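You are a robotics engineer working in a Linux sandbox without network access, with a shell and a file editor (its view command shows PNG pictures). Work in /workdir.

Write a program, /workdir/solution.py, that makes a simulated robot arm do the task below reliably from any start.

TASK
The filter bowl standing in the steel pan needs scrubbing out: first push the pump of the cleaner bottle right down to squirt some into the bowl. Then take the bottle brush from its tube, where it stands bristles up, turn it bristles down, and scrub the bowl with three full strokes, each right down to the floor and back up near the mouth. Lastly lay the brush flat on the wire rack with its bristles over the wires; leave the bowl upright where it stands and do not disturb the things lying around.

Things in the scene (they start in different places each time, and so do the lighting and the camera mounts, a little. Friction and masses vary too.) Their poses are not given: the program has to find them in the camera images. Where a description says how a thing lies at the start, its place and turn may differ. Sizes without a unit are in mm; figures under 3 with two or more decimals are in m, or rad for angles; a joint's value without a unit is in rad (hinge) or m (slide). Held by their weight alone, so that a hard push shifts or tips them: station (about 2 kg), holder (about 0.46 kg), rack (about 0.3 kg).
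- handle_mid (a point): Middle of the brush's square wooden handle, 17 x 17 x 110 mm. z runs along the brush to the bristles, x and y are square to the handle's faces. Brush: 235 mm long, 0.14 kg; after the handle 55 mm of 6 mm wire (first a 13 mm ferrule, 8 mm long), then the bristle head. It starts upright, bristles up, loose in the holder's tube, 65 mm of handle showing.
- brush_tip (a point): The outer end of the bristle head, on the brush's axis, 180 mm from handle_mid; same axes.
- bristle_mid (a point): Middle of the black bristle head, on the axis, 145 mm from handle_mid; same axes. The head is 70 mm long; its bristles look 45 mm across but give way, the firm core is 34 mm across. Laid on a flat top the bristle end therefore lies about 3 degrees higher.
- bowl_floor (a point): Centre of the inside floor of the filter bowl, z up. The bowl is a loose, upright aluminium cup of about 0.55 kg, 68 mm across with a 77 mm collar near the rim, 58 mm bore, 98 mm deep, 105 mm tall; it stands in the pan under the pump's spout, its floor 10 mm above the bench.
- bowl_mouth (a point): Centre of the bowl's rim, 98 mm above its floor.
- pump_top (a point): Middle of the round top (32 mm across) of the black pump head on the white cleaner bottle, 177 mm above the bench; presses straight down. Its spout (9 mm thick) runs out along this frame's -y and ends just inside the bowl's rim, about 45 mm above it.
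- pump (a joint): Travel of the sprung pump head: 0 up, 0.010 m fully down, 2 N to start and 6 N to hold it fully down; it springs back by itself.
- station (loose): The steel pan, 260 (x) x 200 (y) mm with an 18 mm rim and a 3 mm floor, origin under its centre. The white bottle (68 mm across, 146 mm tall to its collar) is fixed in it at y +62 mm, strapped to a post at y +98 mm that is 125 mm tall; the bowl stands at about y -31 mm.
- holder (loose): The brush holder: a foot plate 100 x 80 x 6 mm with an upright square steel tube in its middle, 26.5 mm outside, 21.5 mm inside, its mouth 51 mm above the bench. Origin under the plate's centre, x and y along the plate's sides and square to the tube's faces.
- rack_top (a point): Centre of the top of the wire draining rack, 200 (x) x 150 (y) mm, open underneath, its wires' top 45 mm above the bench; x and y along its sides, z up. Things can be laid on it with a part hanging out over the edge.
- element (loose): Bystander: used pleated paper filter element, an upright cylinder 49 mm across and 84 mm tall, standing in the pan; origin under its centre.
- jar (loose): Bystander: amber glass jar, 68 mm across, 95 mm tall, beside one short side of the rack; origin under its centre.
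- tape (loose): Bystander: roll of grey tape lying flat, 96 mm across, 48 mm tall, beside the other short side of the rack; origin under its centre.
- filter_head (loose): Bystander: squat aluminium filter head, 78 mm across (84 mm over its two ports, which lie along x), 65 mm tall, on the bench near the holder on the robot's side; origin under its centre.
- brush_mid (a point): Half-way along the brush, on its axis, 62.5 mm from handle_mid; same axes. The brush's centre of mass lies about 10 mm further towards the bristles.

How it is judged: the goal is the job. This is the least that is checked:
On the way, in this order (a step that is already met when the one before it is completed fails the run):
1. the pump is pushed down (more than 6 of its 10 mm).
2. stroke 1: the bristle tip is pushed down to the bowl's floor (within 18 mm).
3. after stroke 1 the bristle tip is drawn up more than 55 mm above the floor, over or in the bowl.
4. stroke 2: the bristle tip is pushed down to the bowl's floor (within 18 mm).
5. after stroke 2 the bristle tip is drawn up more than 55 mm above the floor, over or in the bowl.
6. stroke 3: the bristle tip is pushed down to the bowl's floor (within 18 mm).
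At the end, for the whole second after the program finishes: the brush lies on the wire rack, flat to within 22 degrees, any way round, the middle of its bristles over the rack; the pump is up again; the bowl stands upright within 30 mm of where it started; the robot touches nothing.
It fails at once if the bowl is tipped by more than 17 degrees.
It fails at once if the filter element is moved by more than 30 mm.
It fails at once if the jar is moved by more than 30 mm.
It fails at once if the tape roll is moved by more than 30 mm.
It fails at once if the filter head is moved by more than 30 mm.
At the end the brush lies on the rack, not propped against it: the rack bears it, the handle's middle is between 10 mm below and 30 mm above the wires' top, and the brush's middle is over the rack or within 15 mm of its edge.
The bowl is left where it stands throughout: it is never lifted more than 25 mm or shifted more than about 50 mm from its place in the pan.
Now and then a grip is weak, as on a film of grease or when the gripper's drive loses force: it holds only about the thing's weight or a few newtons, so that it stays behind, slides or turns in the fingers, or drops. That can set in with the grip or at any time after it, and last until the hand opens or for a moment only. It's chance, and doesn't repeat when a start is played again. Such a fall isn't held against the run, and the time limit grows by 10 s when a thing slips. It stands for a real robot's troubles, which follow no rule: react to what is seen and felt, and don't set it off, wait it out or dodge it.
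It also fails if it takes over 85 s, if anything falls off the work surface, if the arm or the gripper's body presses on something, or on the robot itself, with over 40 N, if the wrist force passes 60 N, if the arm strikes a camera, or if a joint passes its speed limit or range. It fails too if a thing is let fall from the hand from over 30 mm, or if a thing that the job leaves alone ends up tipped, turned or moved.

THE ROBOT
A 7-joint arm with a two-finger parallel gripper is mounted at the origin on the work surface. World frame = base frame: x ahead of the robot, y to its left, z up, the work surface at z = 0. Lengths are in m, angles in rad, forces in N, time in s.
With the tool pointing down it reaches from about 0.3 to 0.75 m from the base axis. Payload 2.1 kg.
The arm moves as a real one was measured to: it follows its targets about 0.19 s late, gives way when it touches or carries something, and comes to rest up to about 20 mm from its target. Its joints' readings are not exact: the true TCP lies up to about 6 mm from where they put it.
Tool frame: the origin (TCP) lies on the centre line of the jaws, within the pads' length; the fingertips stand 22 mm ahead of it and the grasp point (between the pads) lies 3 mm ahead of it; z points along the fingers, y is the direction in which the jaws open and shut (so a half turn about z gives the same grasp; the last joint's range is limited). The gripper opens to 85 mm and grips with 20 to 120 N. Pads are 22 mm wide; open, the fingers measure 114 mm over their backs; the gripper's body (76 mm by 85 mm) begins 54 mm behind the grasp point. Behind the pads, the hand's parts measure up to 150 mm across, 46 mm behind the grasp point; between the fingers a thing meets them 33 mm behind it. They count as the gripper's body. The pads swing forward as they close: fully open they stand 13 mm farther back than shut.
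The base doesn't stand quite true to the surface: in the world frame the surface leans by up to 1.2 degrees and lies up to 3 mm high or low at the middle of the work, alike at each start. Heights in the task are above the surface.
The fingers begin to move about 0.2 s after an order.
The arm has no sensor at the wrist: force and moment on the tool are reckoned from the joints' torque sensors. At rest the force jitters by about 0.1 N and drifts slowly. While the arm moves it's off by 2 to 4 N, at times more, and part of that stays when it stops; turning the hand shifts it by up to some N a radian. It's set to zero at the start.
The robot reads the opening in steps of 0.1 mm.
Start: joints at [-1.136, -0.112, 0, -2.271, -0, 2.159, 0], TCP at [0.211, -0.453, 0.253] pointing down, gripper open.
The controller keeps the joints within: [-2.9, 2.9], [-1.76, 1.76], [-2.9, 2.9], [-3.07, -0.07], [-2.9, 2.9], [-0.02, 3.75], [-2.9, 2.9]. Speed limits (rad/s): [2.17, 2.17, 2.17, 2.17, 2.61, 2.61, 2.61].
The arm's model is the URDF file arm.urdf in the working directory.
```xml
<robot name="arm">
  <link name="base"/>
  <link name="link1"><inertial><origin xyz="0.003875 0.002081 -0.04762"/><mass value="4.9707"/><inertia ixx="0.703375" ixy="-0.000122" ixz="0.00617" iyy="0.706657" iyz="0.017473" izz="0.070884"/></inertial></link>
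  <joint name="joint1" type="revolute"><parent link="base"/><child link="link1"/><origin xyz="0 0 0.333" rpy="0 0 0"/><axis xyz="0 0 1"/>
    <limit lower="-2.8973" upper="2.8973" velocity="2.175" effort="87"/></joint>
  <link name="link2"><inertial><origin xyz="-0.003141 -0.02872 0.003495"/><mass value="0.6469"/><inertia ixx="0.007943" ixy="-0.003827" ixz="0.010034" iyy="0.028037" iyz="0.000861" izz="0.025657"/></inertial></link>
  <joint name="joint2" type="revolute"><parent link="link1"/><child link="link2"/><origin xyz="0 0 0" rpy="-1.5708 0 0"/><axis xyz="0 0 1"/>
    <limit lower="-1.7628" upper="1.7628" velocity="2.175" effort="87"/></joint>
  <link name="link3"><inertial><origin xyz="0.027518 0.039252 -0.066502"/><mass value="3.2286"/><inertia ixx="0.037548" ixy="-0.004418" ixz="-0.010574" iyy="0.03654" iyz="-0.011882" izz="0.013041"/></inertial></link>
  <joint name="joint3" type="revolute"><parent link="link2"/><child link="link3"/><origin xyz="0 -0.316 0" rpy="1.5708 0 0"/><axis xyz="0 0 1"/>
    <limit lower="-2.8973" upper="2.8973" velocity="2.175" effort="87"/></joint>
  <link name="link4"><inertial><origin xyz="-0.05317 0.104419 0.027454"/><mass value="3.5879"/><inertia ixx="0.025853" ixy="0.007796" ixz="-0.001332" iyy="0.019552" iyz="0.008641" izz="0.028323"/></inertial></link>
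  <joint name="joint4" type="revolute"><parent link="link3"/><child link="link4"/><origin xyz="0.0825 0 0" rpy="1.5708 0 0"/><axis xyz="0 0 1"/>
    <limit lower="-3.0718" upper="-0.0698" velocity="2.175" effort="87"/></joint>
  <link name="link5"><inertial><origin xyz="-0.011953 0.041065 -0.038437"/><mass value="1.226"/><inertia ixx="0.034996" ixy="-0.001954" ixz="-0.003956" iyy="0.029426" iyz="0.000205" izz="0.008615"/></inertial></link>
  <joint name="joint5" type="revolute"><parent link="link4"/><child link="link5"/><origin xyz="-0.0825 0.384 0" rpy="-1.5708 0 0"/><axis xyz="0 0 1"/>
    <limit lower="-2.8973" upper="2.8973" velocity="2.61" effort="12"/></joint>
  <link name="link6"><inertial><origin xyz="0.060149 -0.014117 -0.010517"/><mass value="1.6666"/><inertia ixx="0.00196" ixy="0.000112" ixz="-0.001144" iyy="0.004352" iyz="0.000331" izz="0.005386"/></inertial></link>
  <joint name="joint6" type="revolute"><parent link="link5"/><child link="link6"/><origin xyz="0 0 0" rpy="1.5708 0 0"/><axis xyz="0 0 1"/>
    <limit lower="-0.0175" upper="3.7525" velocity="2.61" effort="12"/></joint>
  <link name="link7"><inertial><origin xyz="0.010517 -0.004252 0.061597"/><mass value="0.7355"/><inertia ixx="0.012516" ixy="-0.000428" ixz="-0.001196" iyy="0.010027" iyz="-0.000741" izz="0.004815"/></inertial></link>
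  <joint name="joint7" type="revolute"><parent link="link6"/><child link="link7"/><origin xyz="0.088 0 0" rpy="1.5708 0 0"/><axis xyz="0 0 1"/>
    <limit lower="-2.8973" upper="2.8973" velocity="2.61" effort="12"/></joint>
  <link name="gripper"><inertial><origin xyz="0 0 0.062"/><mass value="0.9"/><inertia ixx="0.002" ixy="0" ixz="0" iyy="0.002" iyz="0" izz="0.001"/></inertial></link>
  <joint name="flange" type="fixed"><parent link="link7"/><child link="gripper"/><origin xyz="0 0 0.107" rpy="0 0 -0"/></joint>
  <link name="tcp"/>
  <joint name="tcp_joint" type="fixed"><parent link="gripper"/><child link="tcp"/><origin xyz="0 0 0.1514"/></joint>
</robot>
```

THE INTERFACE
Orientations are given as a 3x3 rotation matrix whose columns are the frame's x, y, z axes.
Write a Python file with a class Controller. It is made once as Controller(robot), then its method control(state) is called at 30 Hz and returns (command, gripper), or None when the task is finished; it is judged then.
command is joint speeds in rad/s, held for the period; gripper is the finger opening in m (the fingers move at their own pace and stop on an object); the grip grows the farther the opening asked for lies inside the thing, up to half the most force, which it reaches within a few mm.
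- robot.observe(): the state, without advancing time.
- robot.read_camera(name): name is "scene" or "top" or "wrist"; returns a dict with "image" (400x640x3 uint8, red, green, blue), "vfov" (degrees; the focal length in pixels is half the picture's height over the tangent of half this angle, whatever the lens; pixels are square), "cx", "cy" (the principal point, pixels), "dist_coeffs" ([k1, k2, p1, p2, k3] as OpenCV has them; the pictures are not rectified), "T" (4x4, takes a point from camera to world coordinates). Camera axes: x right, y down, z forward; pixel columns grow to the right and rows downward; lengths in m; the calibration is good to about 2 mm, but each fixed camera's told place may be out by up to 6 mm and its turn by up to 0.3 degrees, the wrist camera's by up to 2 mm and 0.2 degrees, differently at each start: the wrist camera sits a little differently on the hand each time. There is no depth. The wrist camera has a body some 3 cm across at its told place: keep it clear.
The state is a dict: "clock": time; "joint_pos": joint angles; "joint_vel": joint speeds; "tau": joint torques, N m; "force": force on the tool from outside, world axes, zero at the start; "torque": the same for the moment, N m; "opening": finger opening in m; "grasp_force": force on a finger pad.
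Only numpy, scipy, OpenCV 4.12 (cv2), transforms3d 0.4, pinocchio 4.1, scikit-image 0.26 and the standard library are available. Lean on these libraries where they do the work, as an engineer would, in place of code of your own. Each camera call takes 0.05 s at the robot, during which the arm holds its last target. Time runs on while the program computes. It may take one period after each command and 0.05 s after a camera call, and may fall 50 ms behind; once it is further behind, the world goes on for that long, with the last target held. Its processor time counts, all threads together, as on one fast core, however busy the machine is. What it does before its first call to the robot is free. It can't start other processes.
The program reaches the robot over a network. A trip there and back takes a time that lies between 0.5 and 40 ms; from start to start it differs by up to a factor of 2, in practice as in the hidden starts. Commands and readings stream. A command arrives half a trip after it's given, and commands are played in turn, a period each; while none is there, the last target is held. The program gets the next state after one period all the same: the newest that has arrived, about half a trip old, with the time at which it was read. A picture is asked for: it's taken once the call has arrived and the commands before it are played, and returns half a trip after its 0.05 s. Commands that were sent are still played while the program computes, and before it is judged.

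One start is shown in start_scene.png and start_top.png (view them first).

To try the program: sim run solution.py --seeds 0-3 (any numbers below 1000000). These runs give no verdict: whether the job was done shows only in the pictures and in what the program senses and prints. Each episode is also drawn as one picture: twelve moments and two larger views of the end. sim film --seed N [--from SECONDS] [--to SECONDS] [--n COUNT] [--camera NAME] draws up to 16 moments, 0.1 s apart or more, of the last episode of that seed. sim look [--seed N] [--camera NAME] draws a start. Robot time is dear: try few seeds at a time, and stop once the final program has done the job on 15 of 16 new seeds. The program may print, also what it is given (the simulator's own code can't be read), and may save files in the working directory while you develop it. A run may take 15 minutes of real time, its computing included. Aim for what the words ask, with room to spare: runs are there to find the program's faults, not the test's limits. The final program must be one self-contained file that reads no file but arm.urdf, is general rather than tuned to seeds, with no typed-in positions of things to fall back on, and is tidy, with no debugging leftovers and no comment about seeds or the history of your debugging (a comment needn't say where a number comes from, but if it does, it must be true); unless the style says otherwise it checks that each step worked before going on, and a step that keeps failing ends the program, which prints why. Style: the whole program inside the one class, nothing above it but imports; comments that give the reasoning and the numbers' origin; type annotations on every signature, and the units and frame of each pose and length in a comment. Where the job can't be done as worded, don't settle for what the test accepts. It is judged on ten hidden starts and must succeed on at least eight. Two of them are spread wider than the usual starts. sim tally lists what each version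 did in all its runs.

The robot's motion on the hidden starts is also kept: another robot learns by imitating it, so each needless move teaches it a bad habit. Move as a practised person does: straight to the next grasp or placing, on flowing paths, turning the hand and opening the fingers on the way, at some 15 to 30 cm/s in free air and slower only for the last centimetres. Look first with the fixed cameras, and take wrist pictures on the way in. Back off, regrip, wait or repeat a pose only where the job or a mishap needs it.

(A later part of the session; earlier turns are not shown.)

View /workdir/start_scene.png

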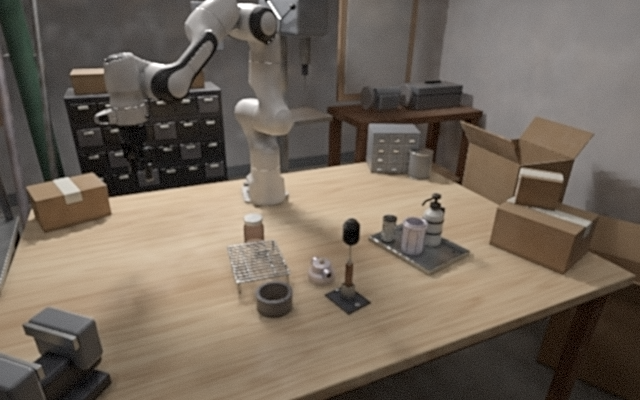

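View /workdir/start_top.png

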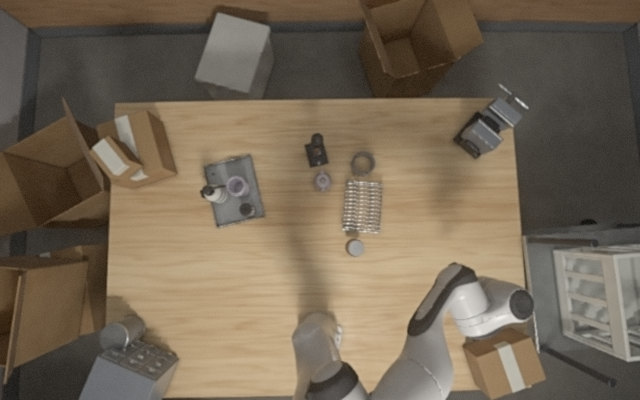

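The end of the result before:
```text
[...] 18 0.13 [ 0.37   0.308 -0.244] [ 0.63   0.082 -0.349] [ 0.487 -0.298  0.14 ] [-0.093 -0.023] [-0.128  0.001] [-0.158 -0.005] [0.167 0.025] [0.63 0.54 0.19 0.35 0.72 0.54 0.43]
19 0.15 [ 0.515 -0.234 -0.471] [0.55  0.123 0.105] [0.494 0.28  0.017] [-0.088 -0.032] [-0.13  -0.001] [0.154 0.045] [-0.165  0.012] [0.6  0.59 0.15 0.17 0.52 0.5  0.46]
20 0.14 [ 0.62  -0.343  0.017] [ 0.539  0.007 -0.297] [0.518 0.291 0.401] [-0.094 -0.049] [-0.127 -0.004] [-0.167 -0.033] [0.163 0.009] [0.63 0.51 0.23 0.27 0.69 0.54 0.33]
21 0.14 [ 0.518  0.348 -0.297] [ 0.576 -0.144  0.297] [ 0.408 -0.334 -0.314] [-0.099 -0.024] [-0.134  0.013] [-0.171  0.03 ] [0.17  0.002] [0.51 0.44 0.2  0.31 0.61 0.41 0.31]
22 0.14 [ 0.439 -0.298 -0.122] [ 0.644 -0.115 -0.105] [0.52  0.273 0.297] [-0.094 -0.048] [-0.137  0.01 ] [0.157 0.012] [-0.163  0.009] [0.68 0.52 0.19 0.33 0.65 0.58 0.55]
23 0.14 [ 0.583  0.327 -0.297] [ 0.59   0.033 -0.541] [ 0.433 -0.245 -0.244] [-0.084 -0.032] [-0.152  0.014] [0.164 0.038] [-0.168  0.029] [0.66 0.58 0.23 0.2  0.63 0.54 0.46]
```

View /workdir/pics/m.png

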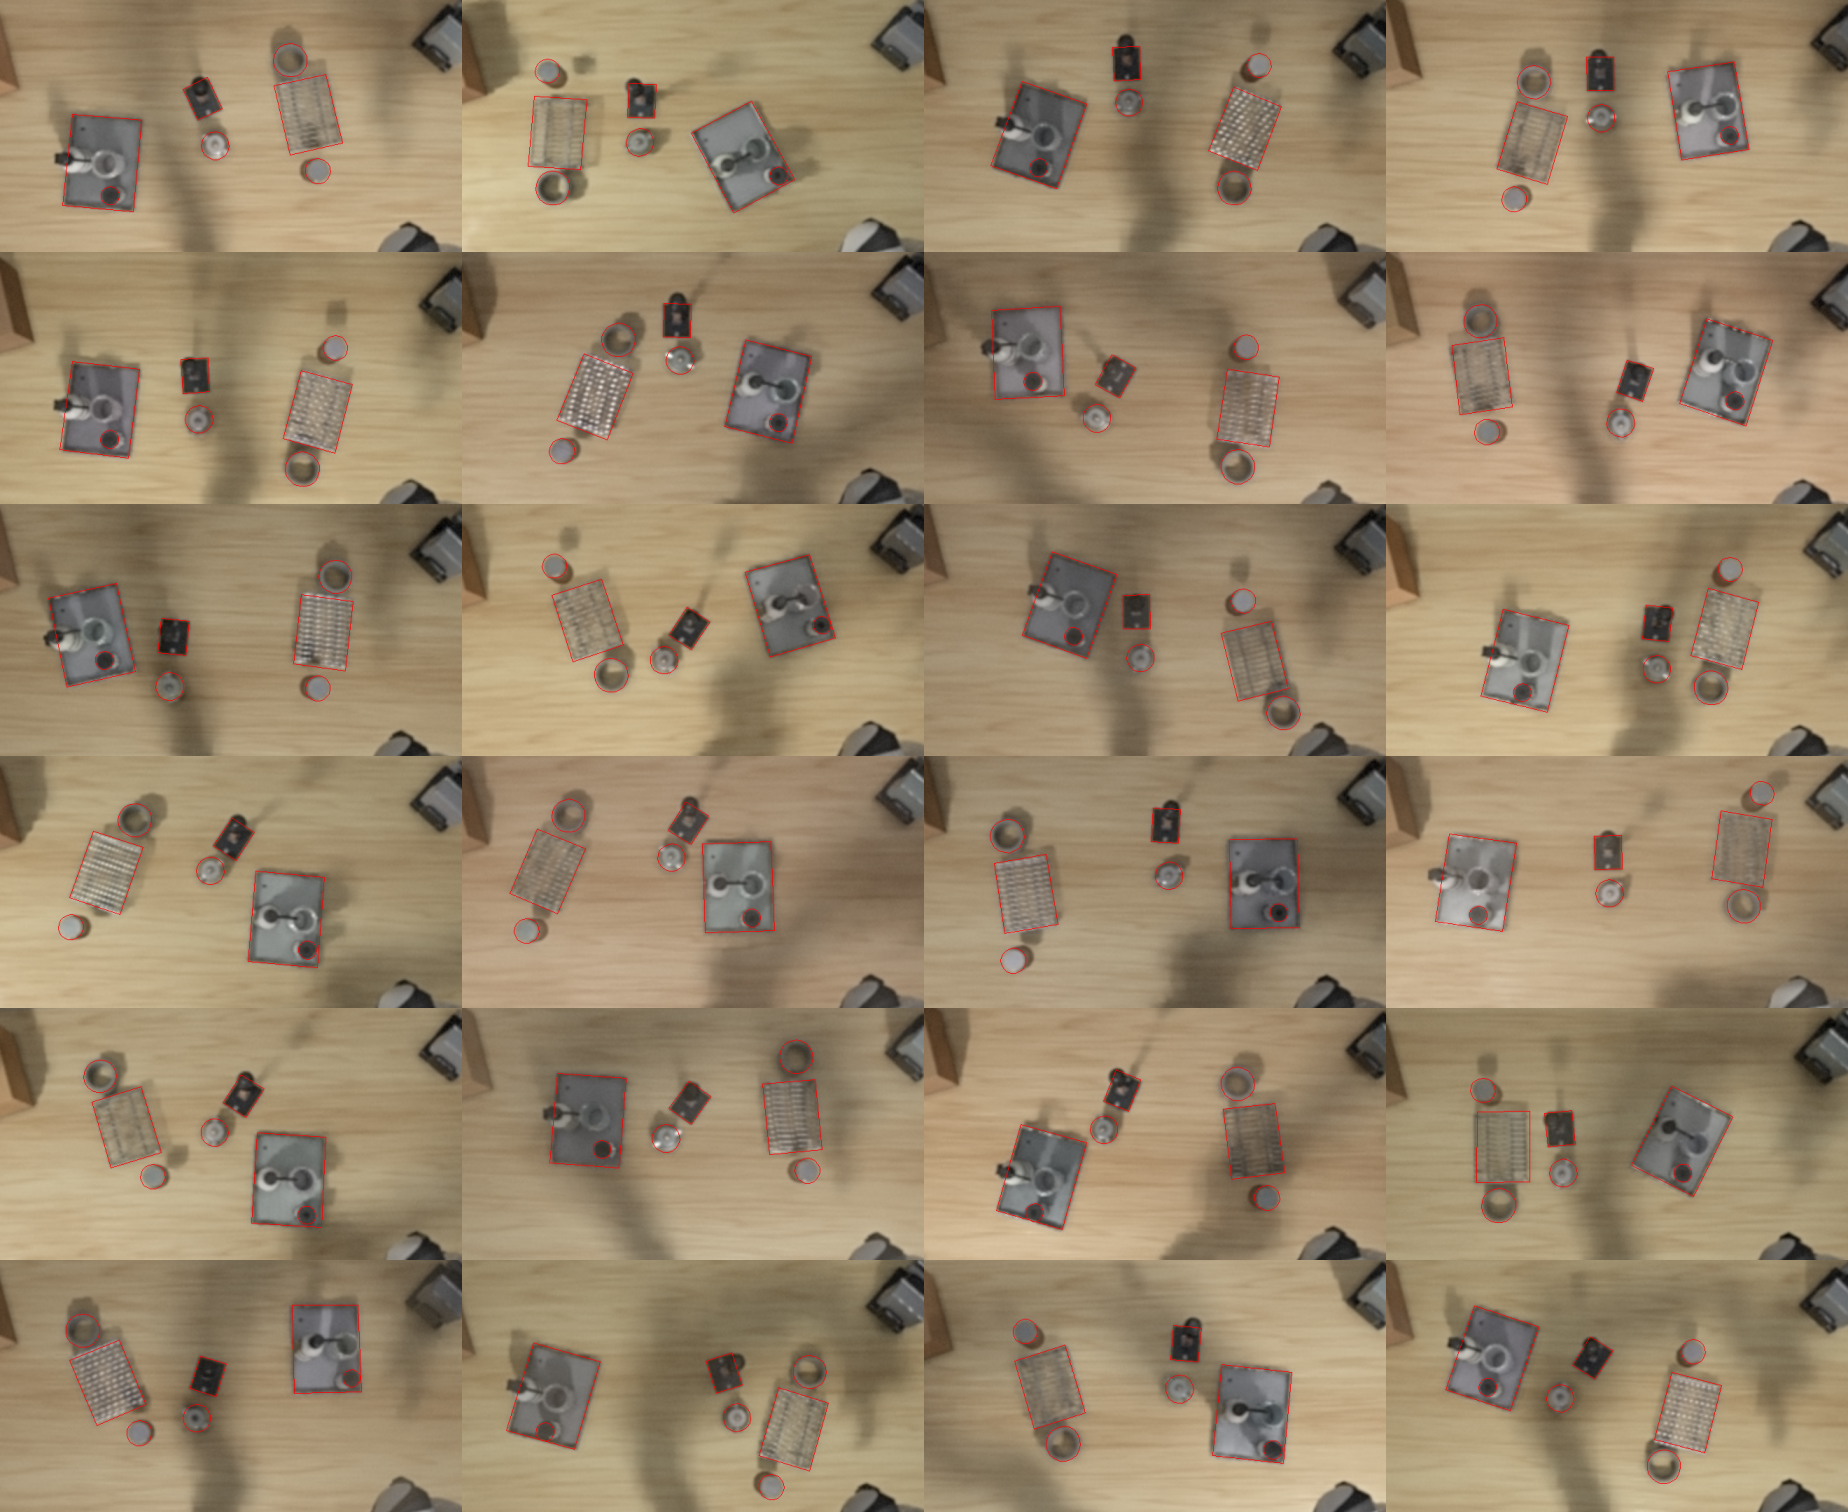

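```bash
cd /workdir; cat > dev/ex.py <<'E'
import pickle, numpy as np, pinocchio as pin
from scipy.spatial.transform import Rotation as Ro
class Controller:
    def __init__(self, robot):
        self.r=robot; self.m=pin.buildModelFromUrdf('arm.urdf'); self.d=self.m.createData(); self.f=self.m.getFrameId('tcp')
        self.g=self.run(); self.log=[]; self.pics=[]; self.grip=.085; self.qc=None
    def ik(self,p,R,q):
        q=np.array(q,float)
        for i in range(200):
            pin.framesForwardKinematics(self.m,self.d,q);M=self.d.oMf[self.f]
            e=np.r_[p-M.translation,pin.log3(R@M.rotation.T)]
            J=pin.computeFrameJacobian(self.m,self.d,q,self.f,pin.LOCAL_WORLD_ALIGNED)
            q=np.clip(q+.2*J.T@np.linalg.solve(J@J.T+1e-3*np.eye(6),e),self.m.lowerPositionLimit+.2,self.m.upperPositionLimit-.2)
        print(q.round(2),np.abs(e).max().round(4))
        return q
    def go(self,q,T,wait=.9):
        q0=self.qc.copy();n=int(T*30)
        for i in range(1,n+1):
            s=i/n;s=s**3*(10-15*s+6*s*s); yield q0+(q-q0)*s
        for i in range(int(wait*30)): yield q
        self.pics.append(dict({n:self.r.read_camera(n) for n in('wrist','scene','top')},state=self.s))
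    def run(self):
        D=lambda a:Ro.from_euler('z',a).as_matrix()@np.diag([1,-1,-1.])
        for p,a,T,g in (((.53,-.26,.2),0,2.5,.085),((.55,-.15,.33),0,1.5,.05),((.58,.03,.33),0,1.5,.05),((.45,.2,.33),0,1.5,.017),((.42,.33,.27),0,1.5,0),((.432,.384,.23),0,1.2,0),((.432,.384,.23),1.2,1.5,0),((.432,.374,.23),1.2,.5,0),((.442,.374,.23),1.2,.5,0),((.442,.374,.24),1.2,.5,0),((.45,.2,.4),.6,1.5,.017)):
            self.grip=g; yield from self.go(self.ik(np.array(p),D(a),self.qc),T)
        def H(az,al):
            z=np.array([np.cos(az)*np.cos(al),np.sin(az)*np.cos(al),-np.sin(al)]);y=np.array([np.sin(az),-np.cos(az),0]);return np.c_[np.cross(y,z),y,z]
        q=self.ik(np.array([.6,-.05,.35]),H(1.7,.1),[-.6,.5,0,-1.7,1.3,1.0,-.7]); yield from self.go(q,3)
        q2=q.copy();q2[6]=np.clip(q[6]+np.pi*(1 if q[6]<0 else -1),-2.7,2.7); yield from self.go((q+q2)/2,1.6);yield from self.go(q2,1.6); self.grip=.06; yield from self.go(q,3)
        yield from self.go(self.ik(np.array([.62,-.08,.16]),H(1.7,.2),q),2)
        yield from self.go(self.ik(np.array([.615,-.02,.13]),H(1.7,.25),self.qc),1.5)
    def control(self, s):
        self.s=s
        if self.qc is None: self.qc=s['joint_pos'].copy()
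        q=next(self.g,None)
        if q is None:
            pickle.dump((self.log,self.pics),open('data/ex.pkl','wb')); return None
        v=(q-self.qc)*30; self.qc=q.copy(); self.log.append((s,q))
        return v,self.grip
E
time sim run dev/ex.py --seeds 0
python -c "
import cv2,numpy as np,pickle
log,P=pickle.load(open('data/ex.pkl','rb'))
I=[P[i]['wrist']['image'] for i in (0,1,2,3,4,5,6,10,11,13,15,16)]
cv2.imwrite('pics/m.png',np.vstack([np.hstack(I[r*3:r*3+3]) for r in range(4)])[...,::-1])"
```

View /workdir/pics/m.png

```text
seed 0: ran (46.51 s, 0.05 s of it while the program computed)
  peaks (forces smoothed over 0.04 s; joint_speed as a share of its limit): {'wrist_N': 1.35, 'joint_speed': 0.75}
  printed:
    [-0.77  0.22  0.33 -2.01 -0.09  2.22 -0.39] 0.0
    [-0.68  0.04  0.42 -1.89 -0.02  1.93 -0.25] 0.0
    [-0.51  0.08  0.58 -1.85 -0.05  1.92  0.08] 0.0
    [-0.36 -0.27  0.71 -2.16  0.19  1.95  0.27] 0.0
    [-0.3  -0.05  0.95 -2.13  0.05  2.1   0.63] 0.0
    [-0.18  0.23  0.96 -2.02 -0.23  2.14  0.88] 0.0
    [-0.35  0.31  1.15 -2.01 -0.34  2.12 -0.24] 0.0
    [-0.39  0.29  1.17 -2.04 -0.31  2.13 -0.27] 0.0
    [-0.37  0.32  1.14 -2.01 -0.34  2.12 -0.26] 0.0
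    [-0.38  0.3   1.15 -2.   -0.32  2.1  -0.28] 0.0
    [-0.68 -0.41  0.93 -1.99  0.33  1.73 -0.45] 0.0
    [-0.57  0.67  0.09 -1.38  1.11  1.1  -2.17] 0.0
    [-0.53  1.02  0.04 -1.16  0.98  1.22 -2.35] 0.0
    [-0.45  0.93  0.04 -1.38  0.98  1.38 -2.43] 0.0
seed 0 drawn, picture: /workdir/pics/film_25_0.png
1 run

real	0m53.522s
user	0m0.017s
sys	0m0.021s
```

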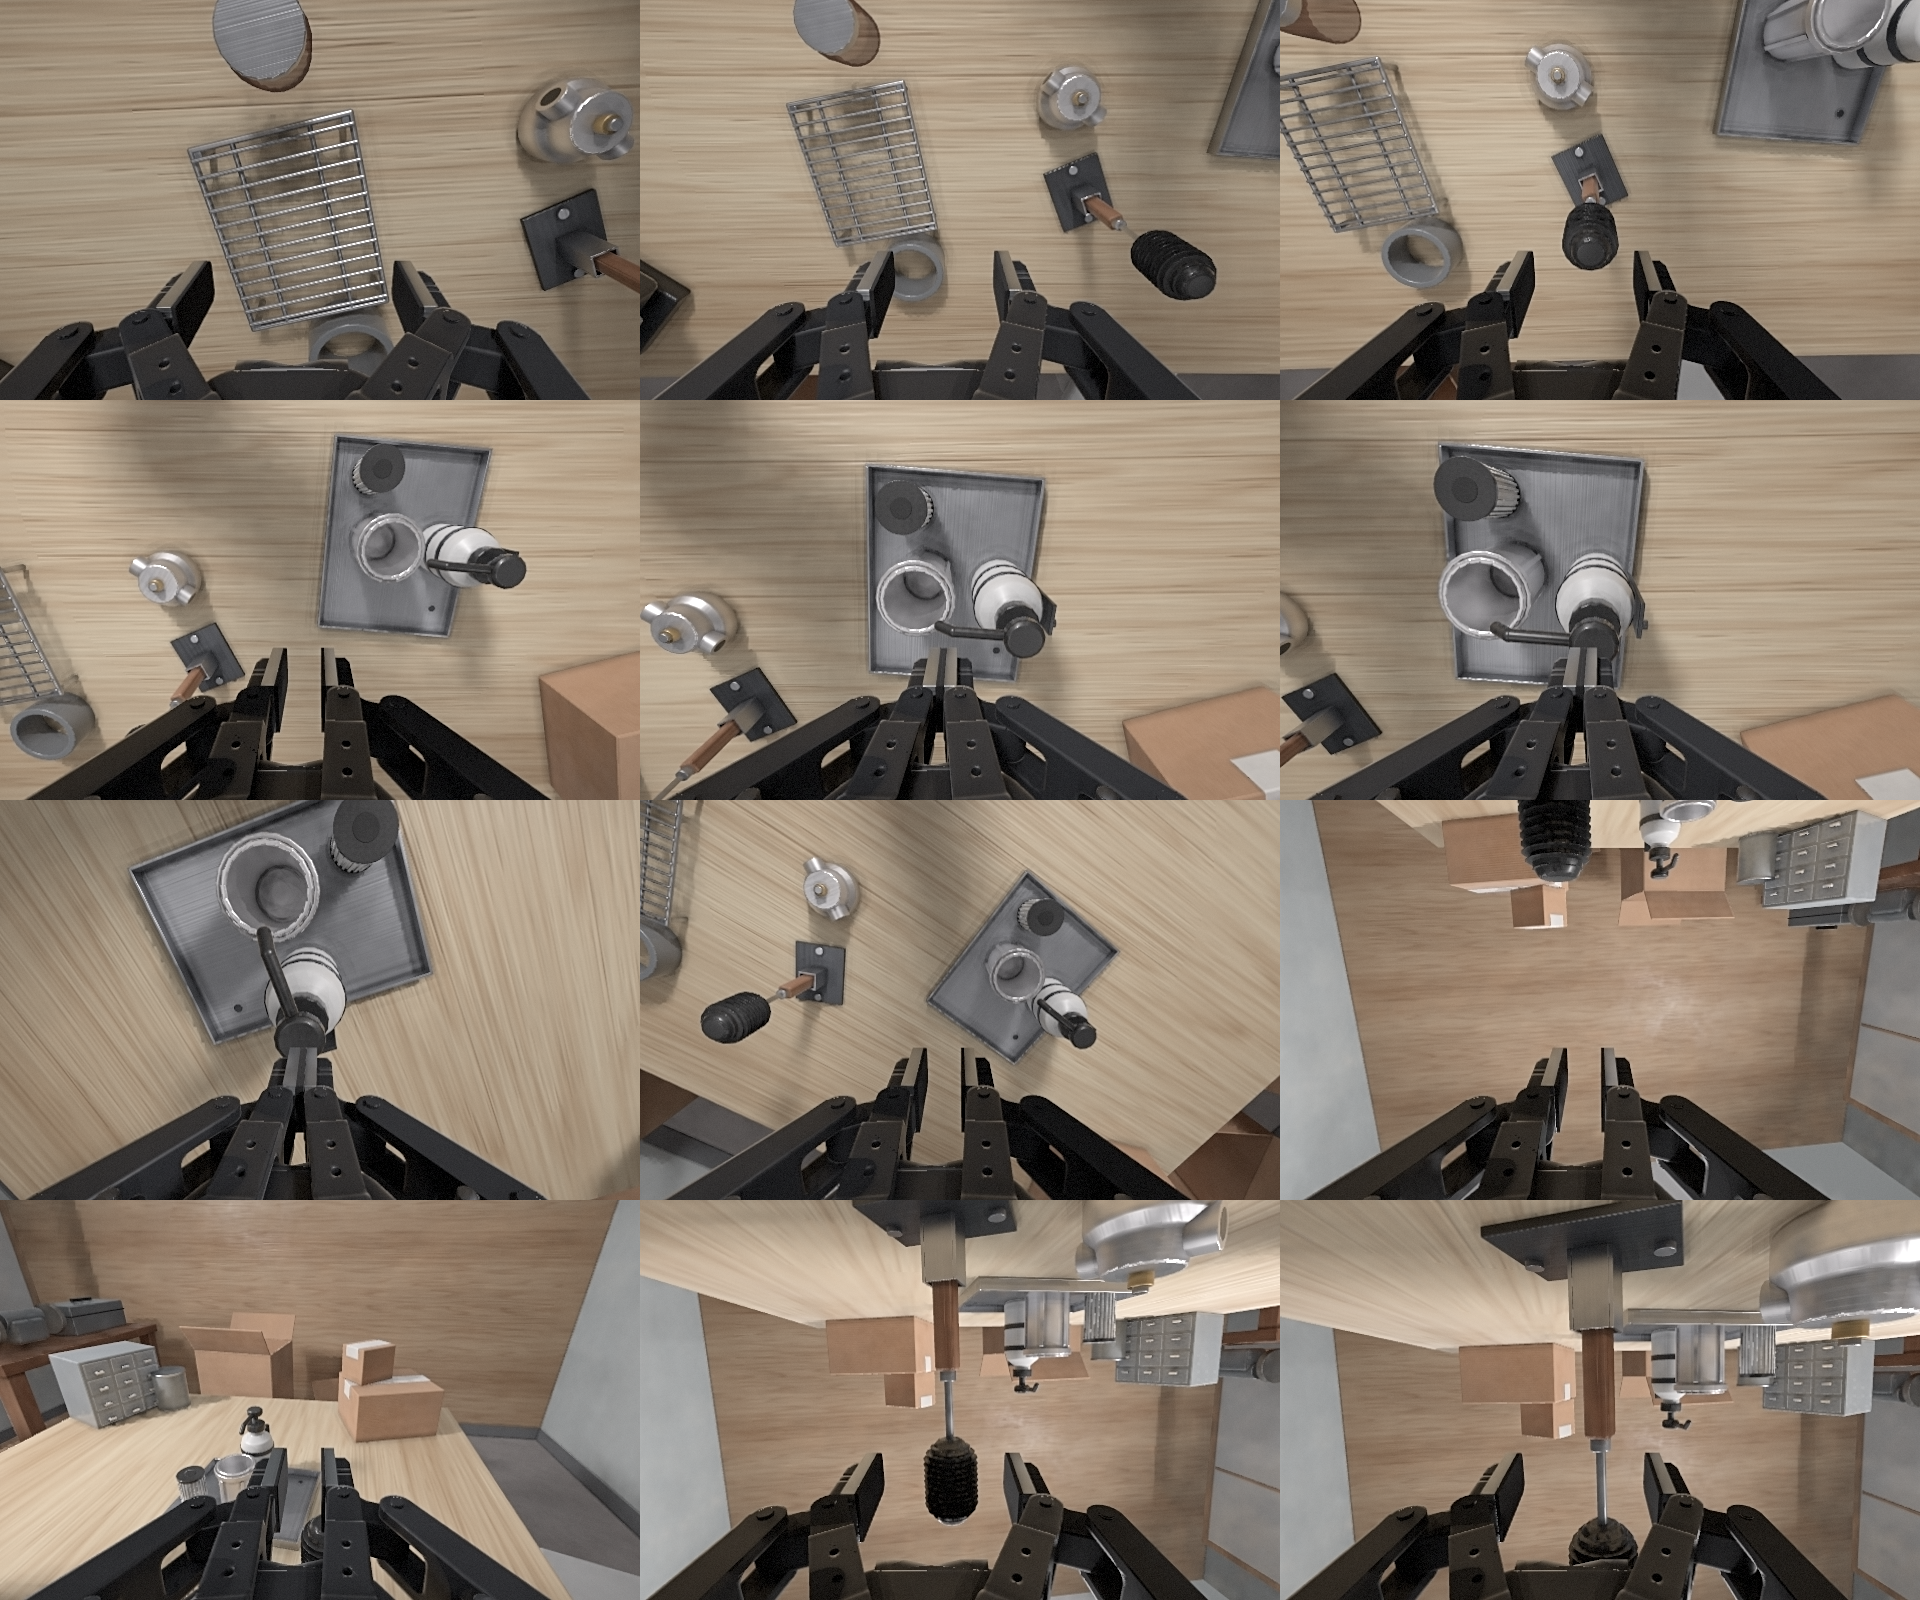

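```bash
cd /workdir; cat > dev/plot.py <<'E'
import cv2,numpy as np
COL=[(200,0,0),(0,150,0),(0,0,220),(0,160,200),(200,0,200),(150,150,0),(0,0,0)]
def plot(t,Y,title,w=1700,h=200,yr=None):
    Y=np.array(Y).reshape(len(t),-1);t=np.array(t);im=np.full((h,w,3),255,'u1');lo,hi=yr or (np.nanmin(Y),np.nanmax(Y)+1e-9)
    X=lambda a:(a-t[0])/(t[-1]-t[0])*(w-70)+60; V=lambda y:h-15-(y-lo)/(hi-lo)*(h-30)
    for a in np.arange(np.ceil(t[0]),t[-1]): cv2.line(im,(int(X(a)),0),(int(X(a)),h),(230,)*3);cv2.putText(im,'%d'%a,(int(X(a)),h-2),0,.35,(0,0,0))
    for y in np.linspace(lo,hi,5): cv2.line(im,(60,int(V(y))),(w,int(V(y))),(230,)*3);cv2.putText(im,'%.3g'%y,(0,int(V(y))),0,.4,(0,0,0))
    cv2.line(im,(60,int(V(0))),(w,int(V(0))),(160,)*3)
    for k in range(Y.shape[1]): cv2.polylines(im,[np.c_[X(t),V(Y[:,k])].astype('i4')],False,COL[k%7],1,cv2.LINE_AA)
    cv2.putText(im,title,(70,12),0,.45,(0,0,0)); return im
E
python -c "
import sys;sys.path.insert(0,'dev')
from plot import *
import pickle
np.set_printoptions(precision=4,suppress=True,linewidth=200)
log,P=pickle.load(open('data/ex.pkl','rb'))
t=np.array([s['clock'] for s,q in log]);q=np.array([s['joint_pos'] for s,q in log]);qc=np.array([q for s,q in log]);v=np.array([s['joint_vel'] for s,q in log])
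print(np.diff(t)[:5],np.diff(t)[98:108])
I=[plot(t,np.c_[qc[:,j]-q[:,j]-.19*v[:,j],v[:,j]*.03],f'j{j+1} err-0.19v, v*.03') for j in range(7)]
I.append(plot(t,[s['force'] for s,q in log],'F'));I.append(plot(t,[s['opening'] for s,q in log],'open',h=120))
cv2.imwrite('pics/m.png',np.vstack(I))
for j in range(7):
  e=qc[:,j]-q[:,j];m=np.abs(v[:,j])>.02;a=np.gradient(v[:,j],t);A=np.c_[v[:,j],np.sign(v[:,j]),a,1+0*t][m];x=np.linalg.lstsq(A,e[m])[0];print(j,x,(A@x-e[m]).std())
I=[np.hstack([cv2.resize(P[i]['scene']['image'][20:270,130:430],None,fx=2,fy=2,interpolation=2),cv2.resize(P[i]['top']['image'][60:310,260:560],None,fx=2,fy=2,interpolation=2)]) for i in (11,13,16)]
cv2.imwrite('pics/n.png',np.vstack(I)[...,::-1])
"
```

View /workdir/pics/m.png

View /workdir/pics/n.png

```text
[0.0333 0.0334 0.0333 0.0333 0.0334] [0.0333 0.0333 0.0334 0.0333 0.2083 0.0334 0.0333 0.0333 0.0334 0.0333]
0 [ 0.1679  0.0175  0.0232 -0.0072] 0.005819030486834819
1 [ 0.2597  0.024   0.0393 -0.0038] 0.010471989942153079
2 [ 0.2079  0.0088  0.0196 -0.0024] 0.007933458327965742
3 [ 0.3176  0.0202  0.0349 -0.0035] 0.01656635257607102
4 [0.2261 0.0146 0.0209 0.0002] 0.006139472441920515
5 [ 0.221   0.0194  0.0232 -0.0127] 0.008668266305229117
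6 [0.2228 0.0213 0.0204 0.0089] 0.00994098978523044
```

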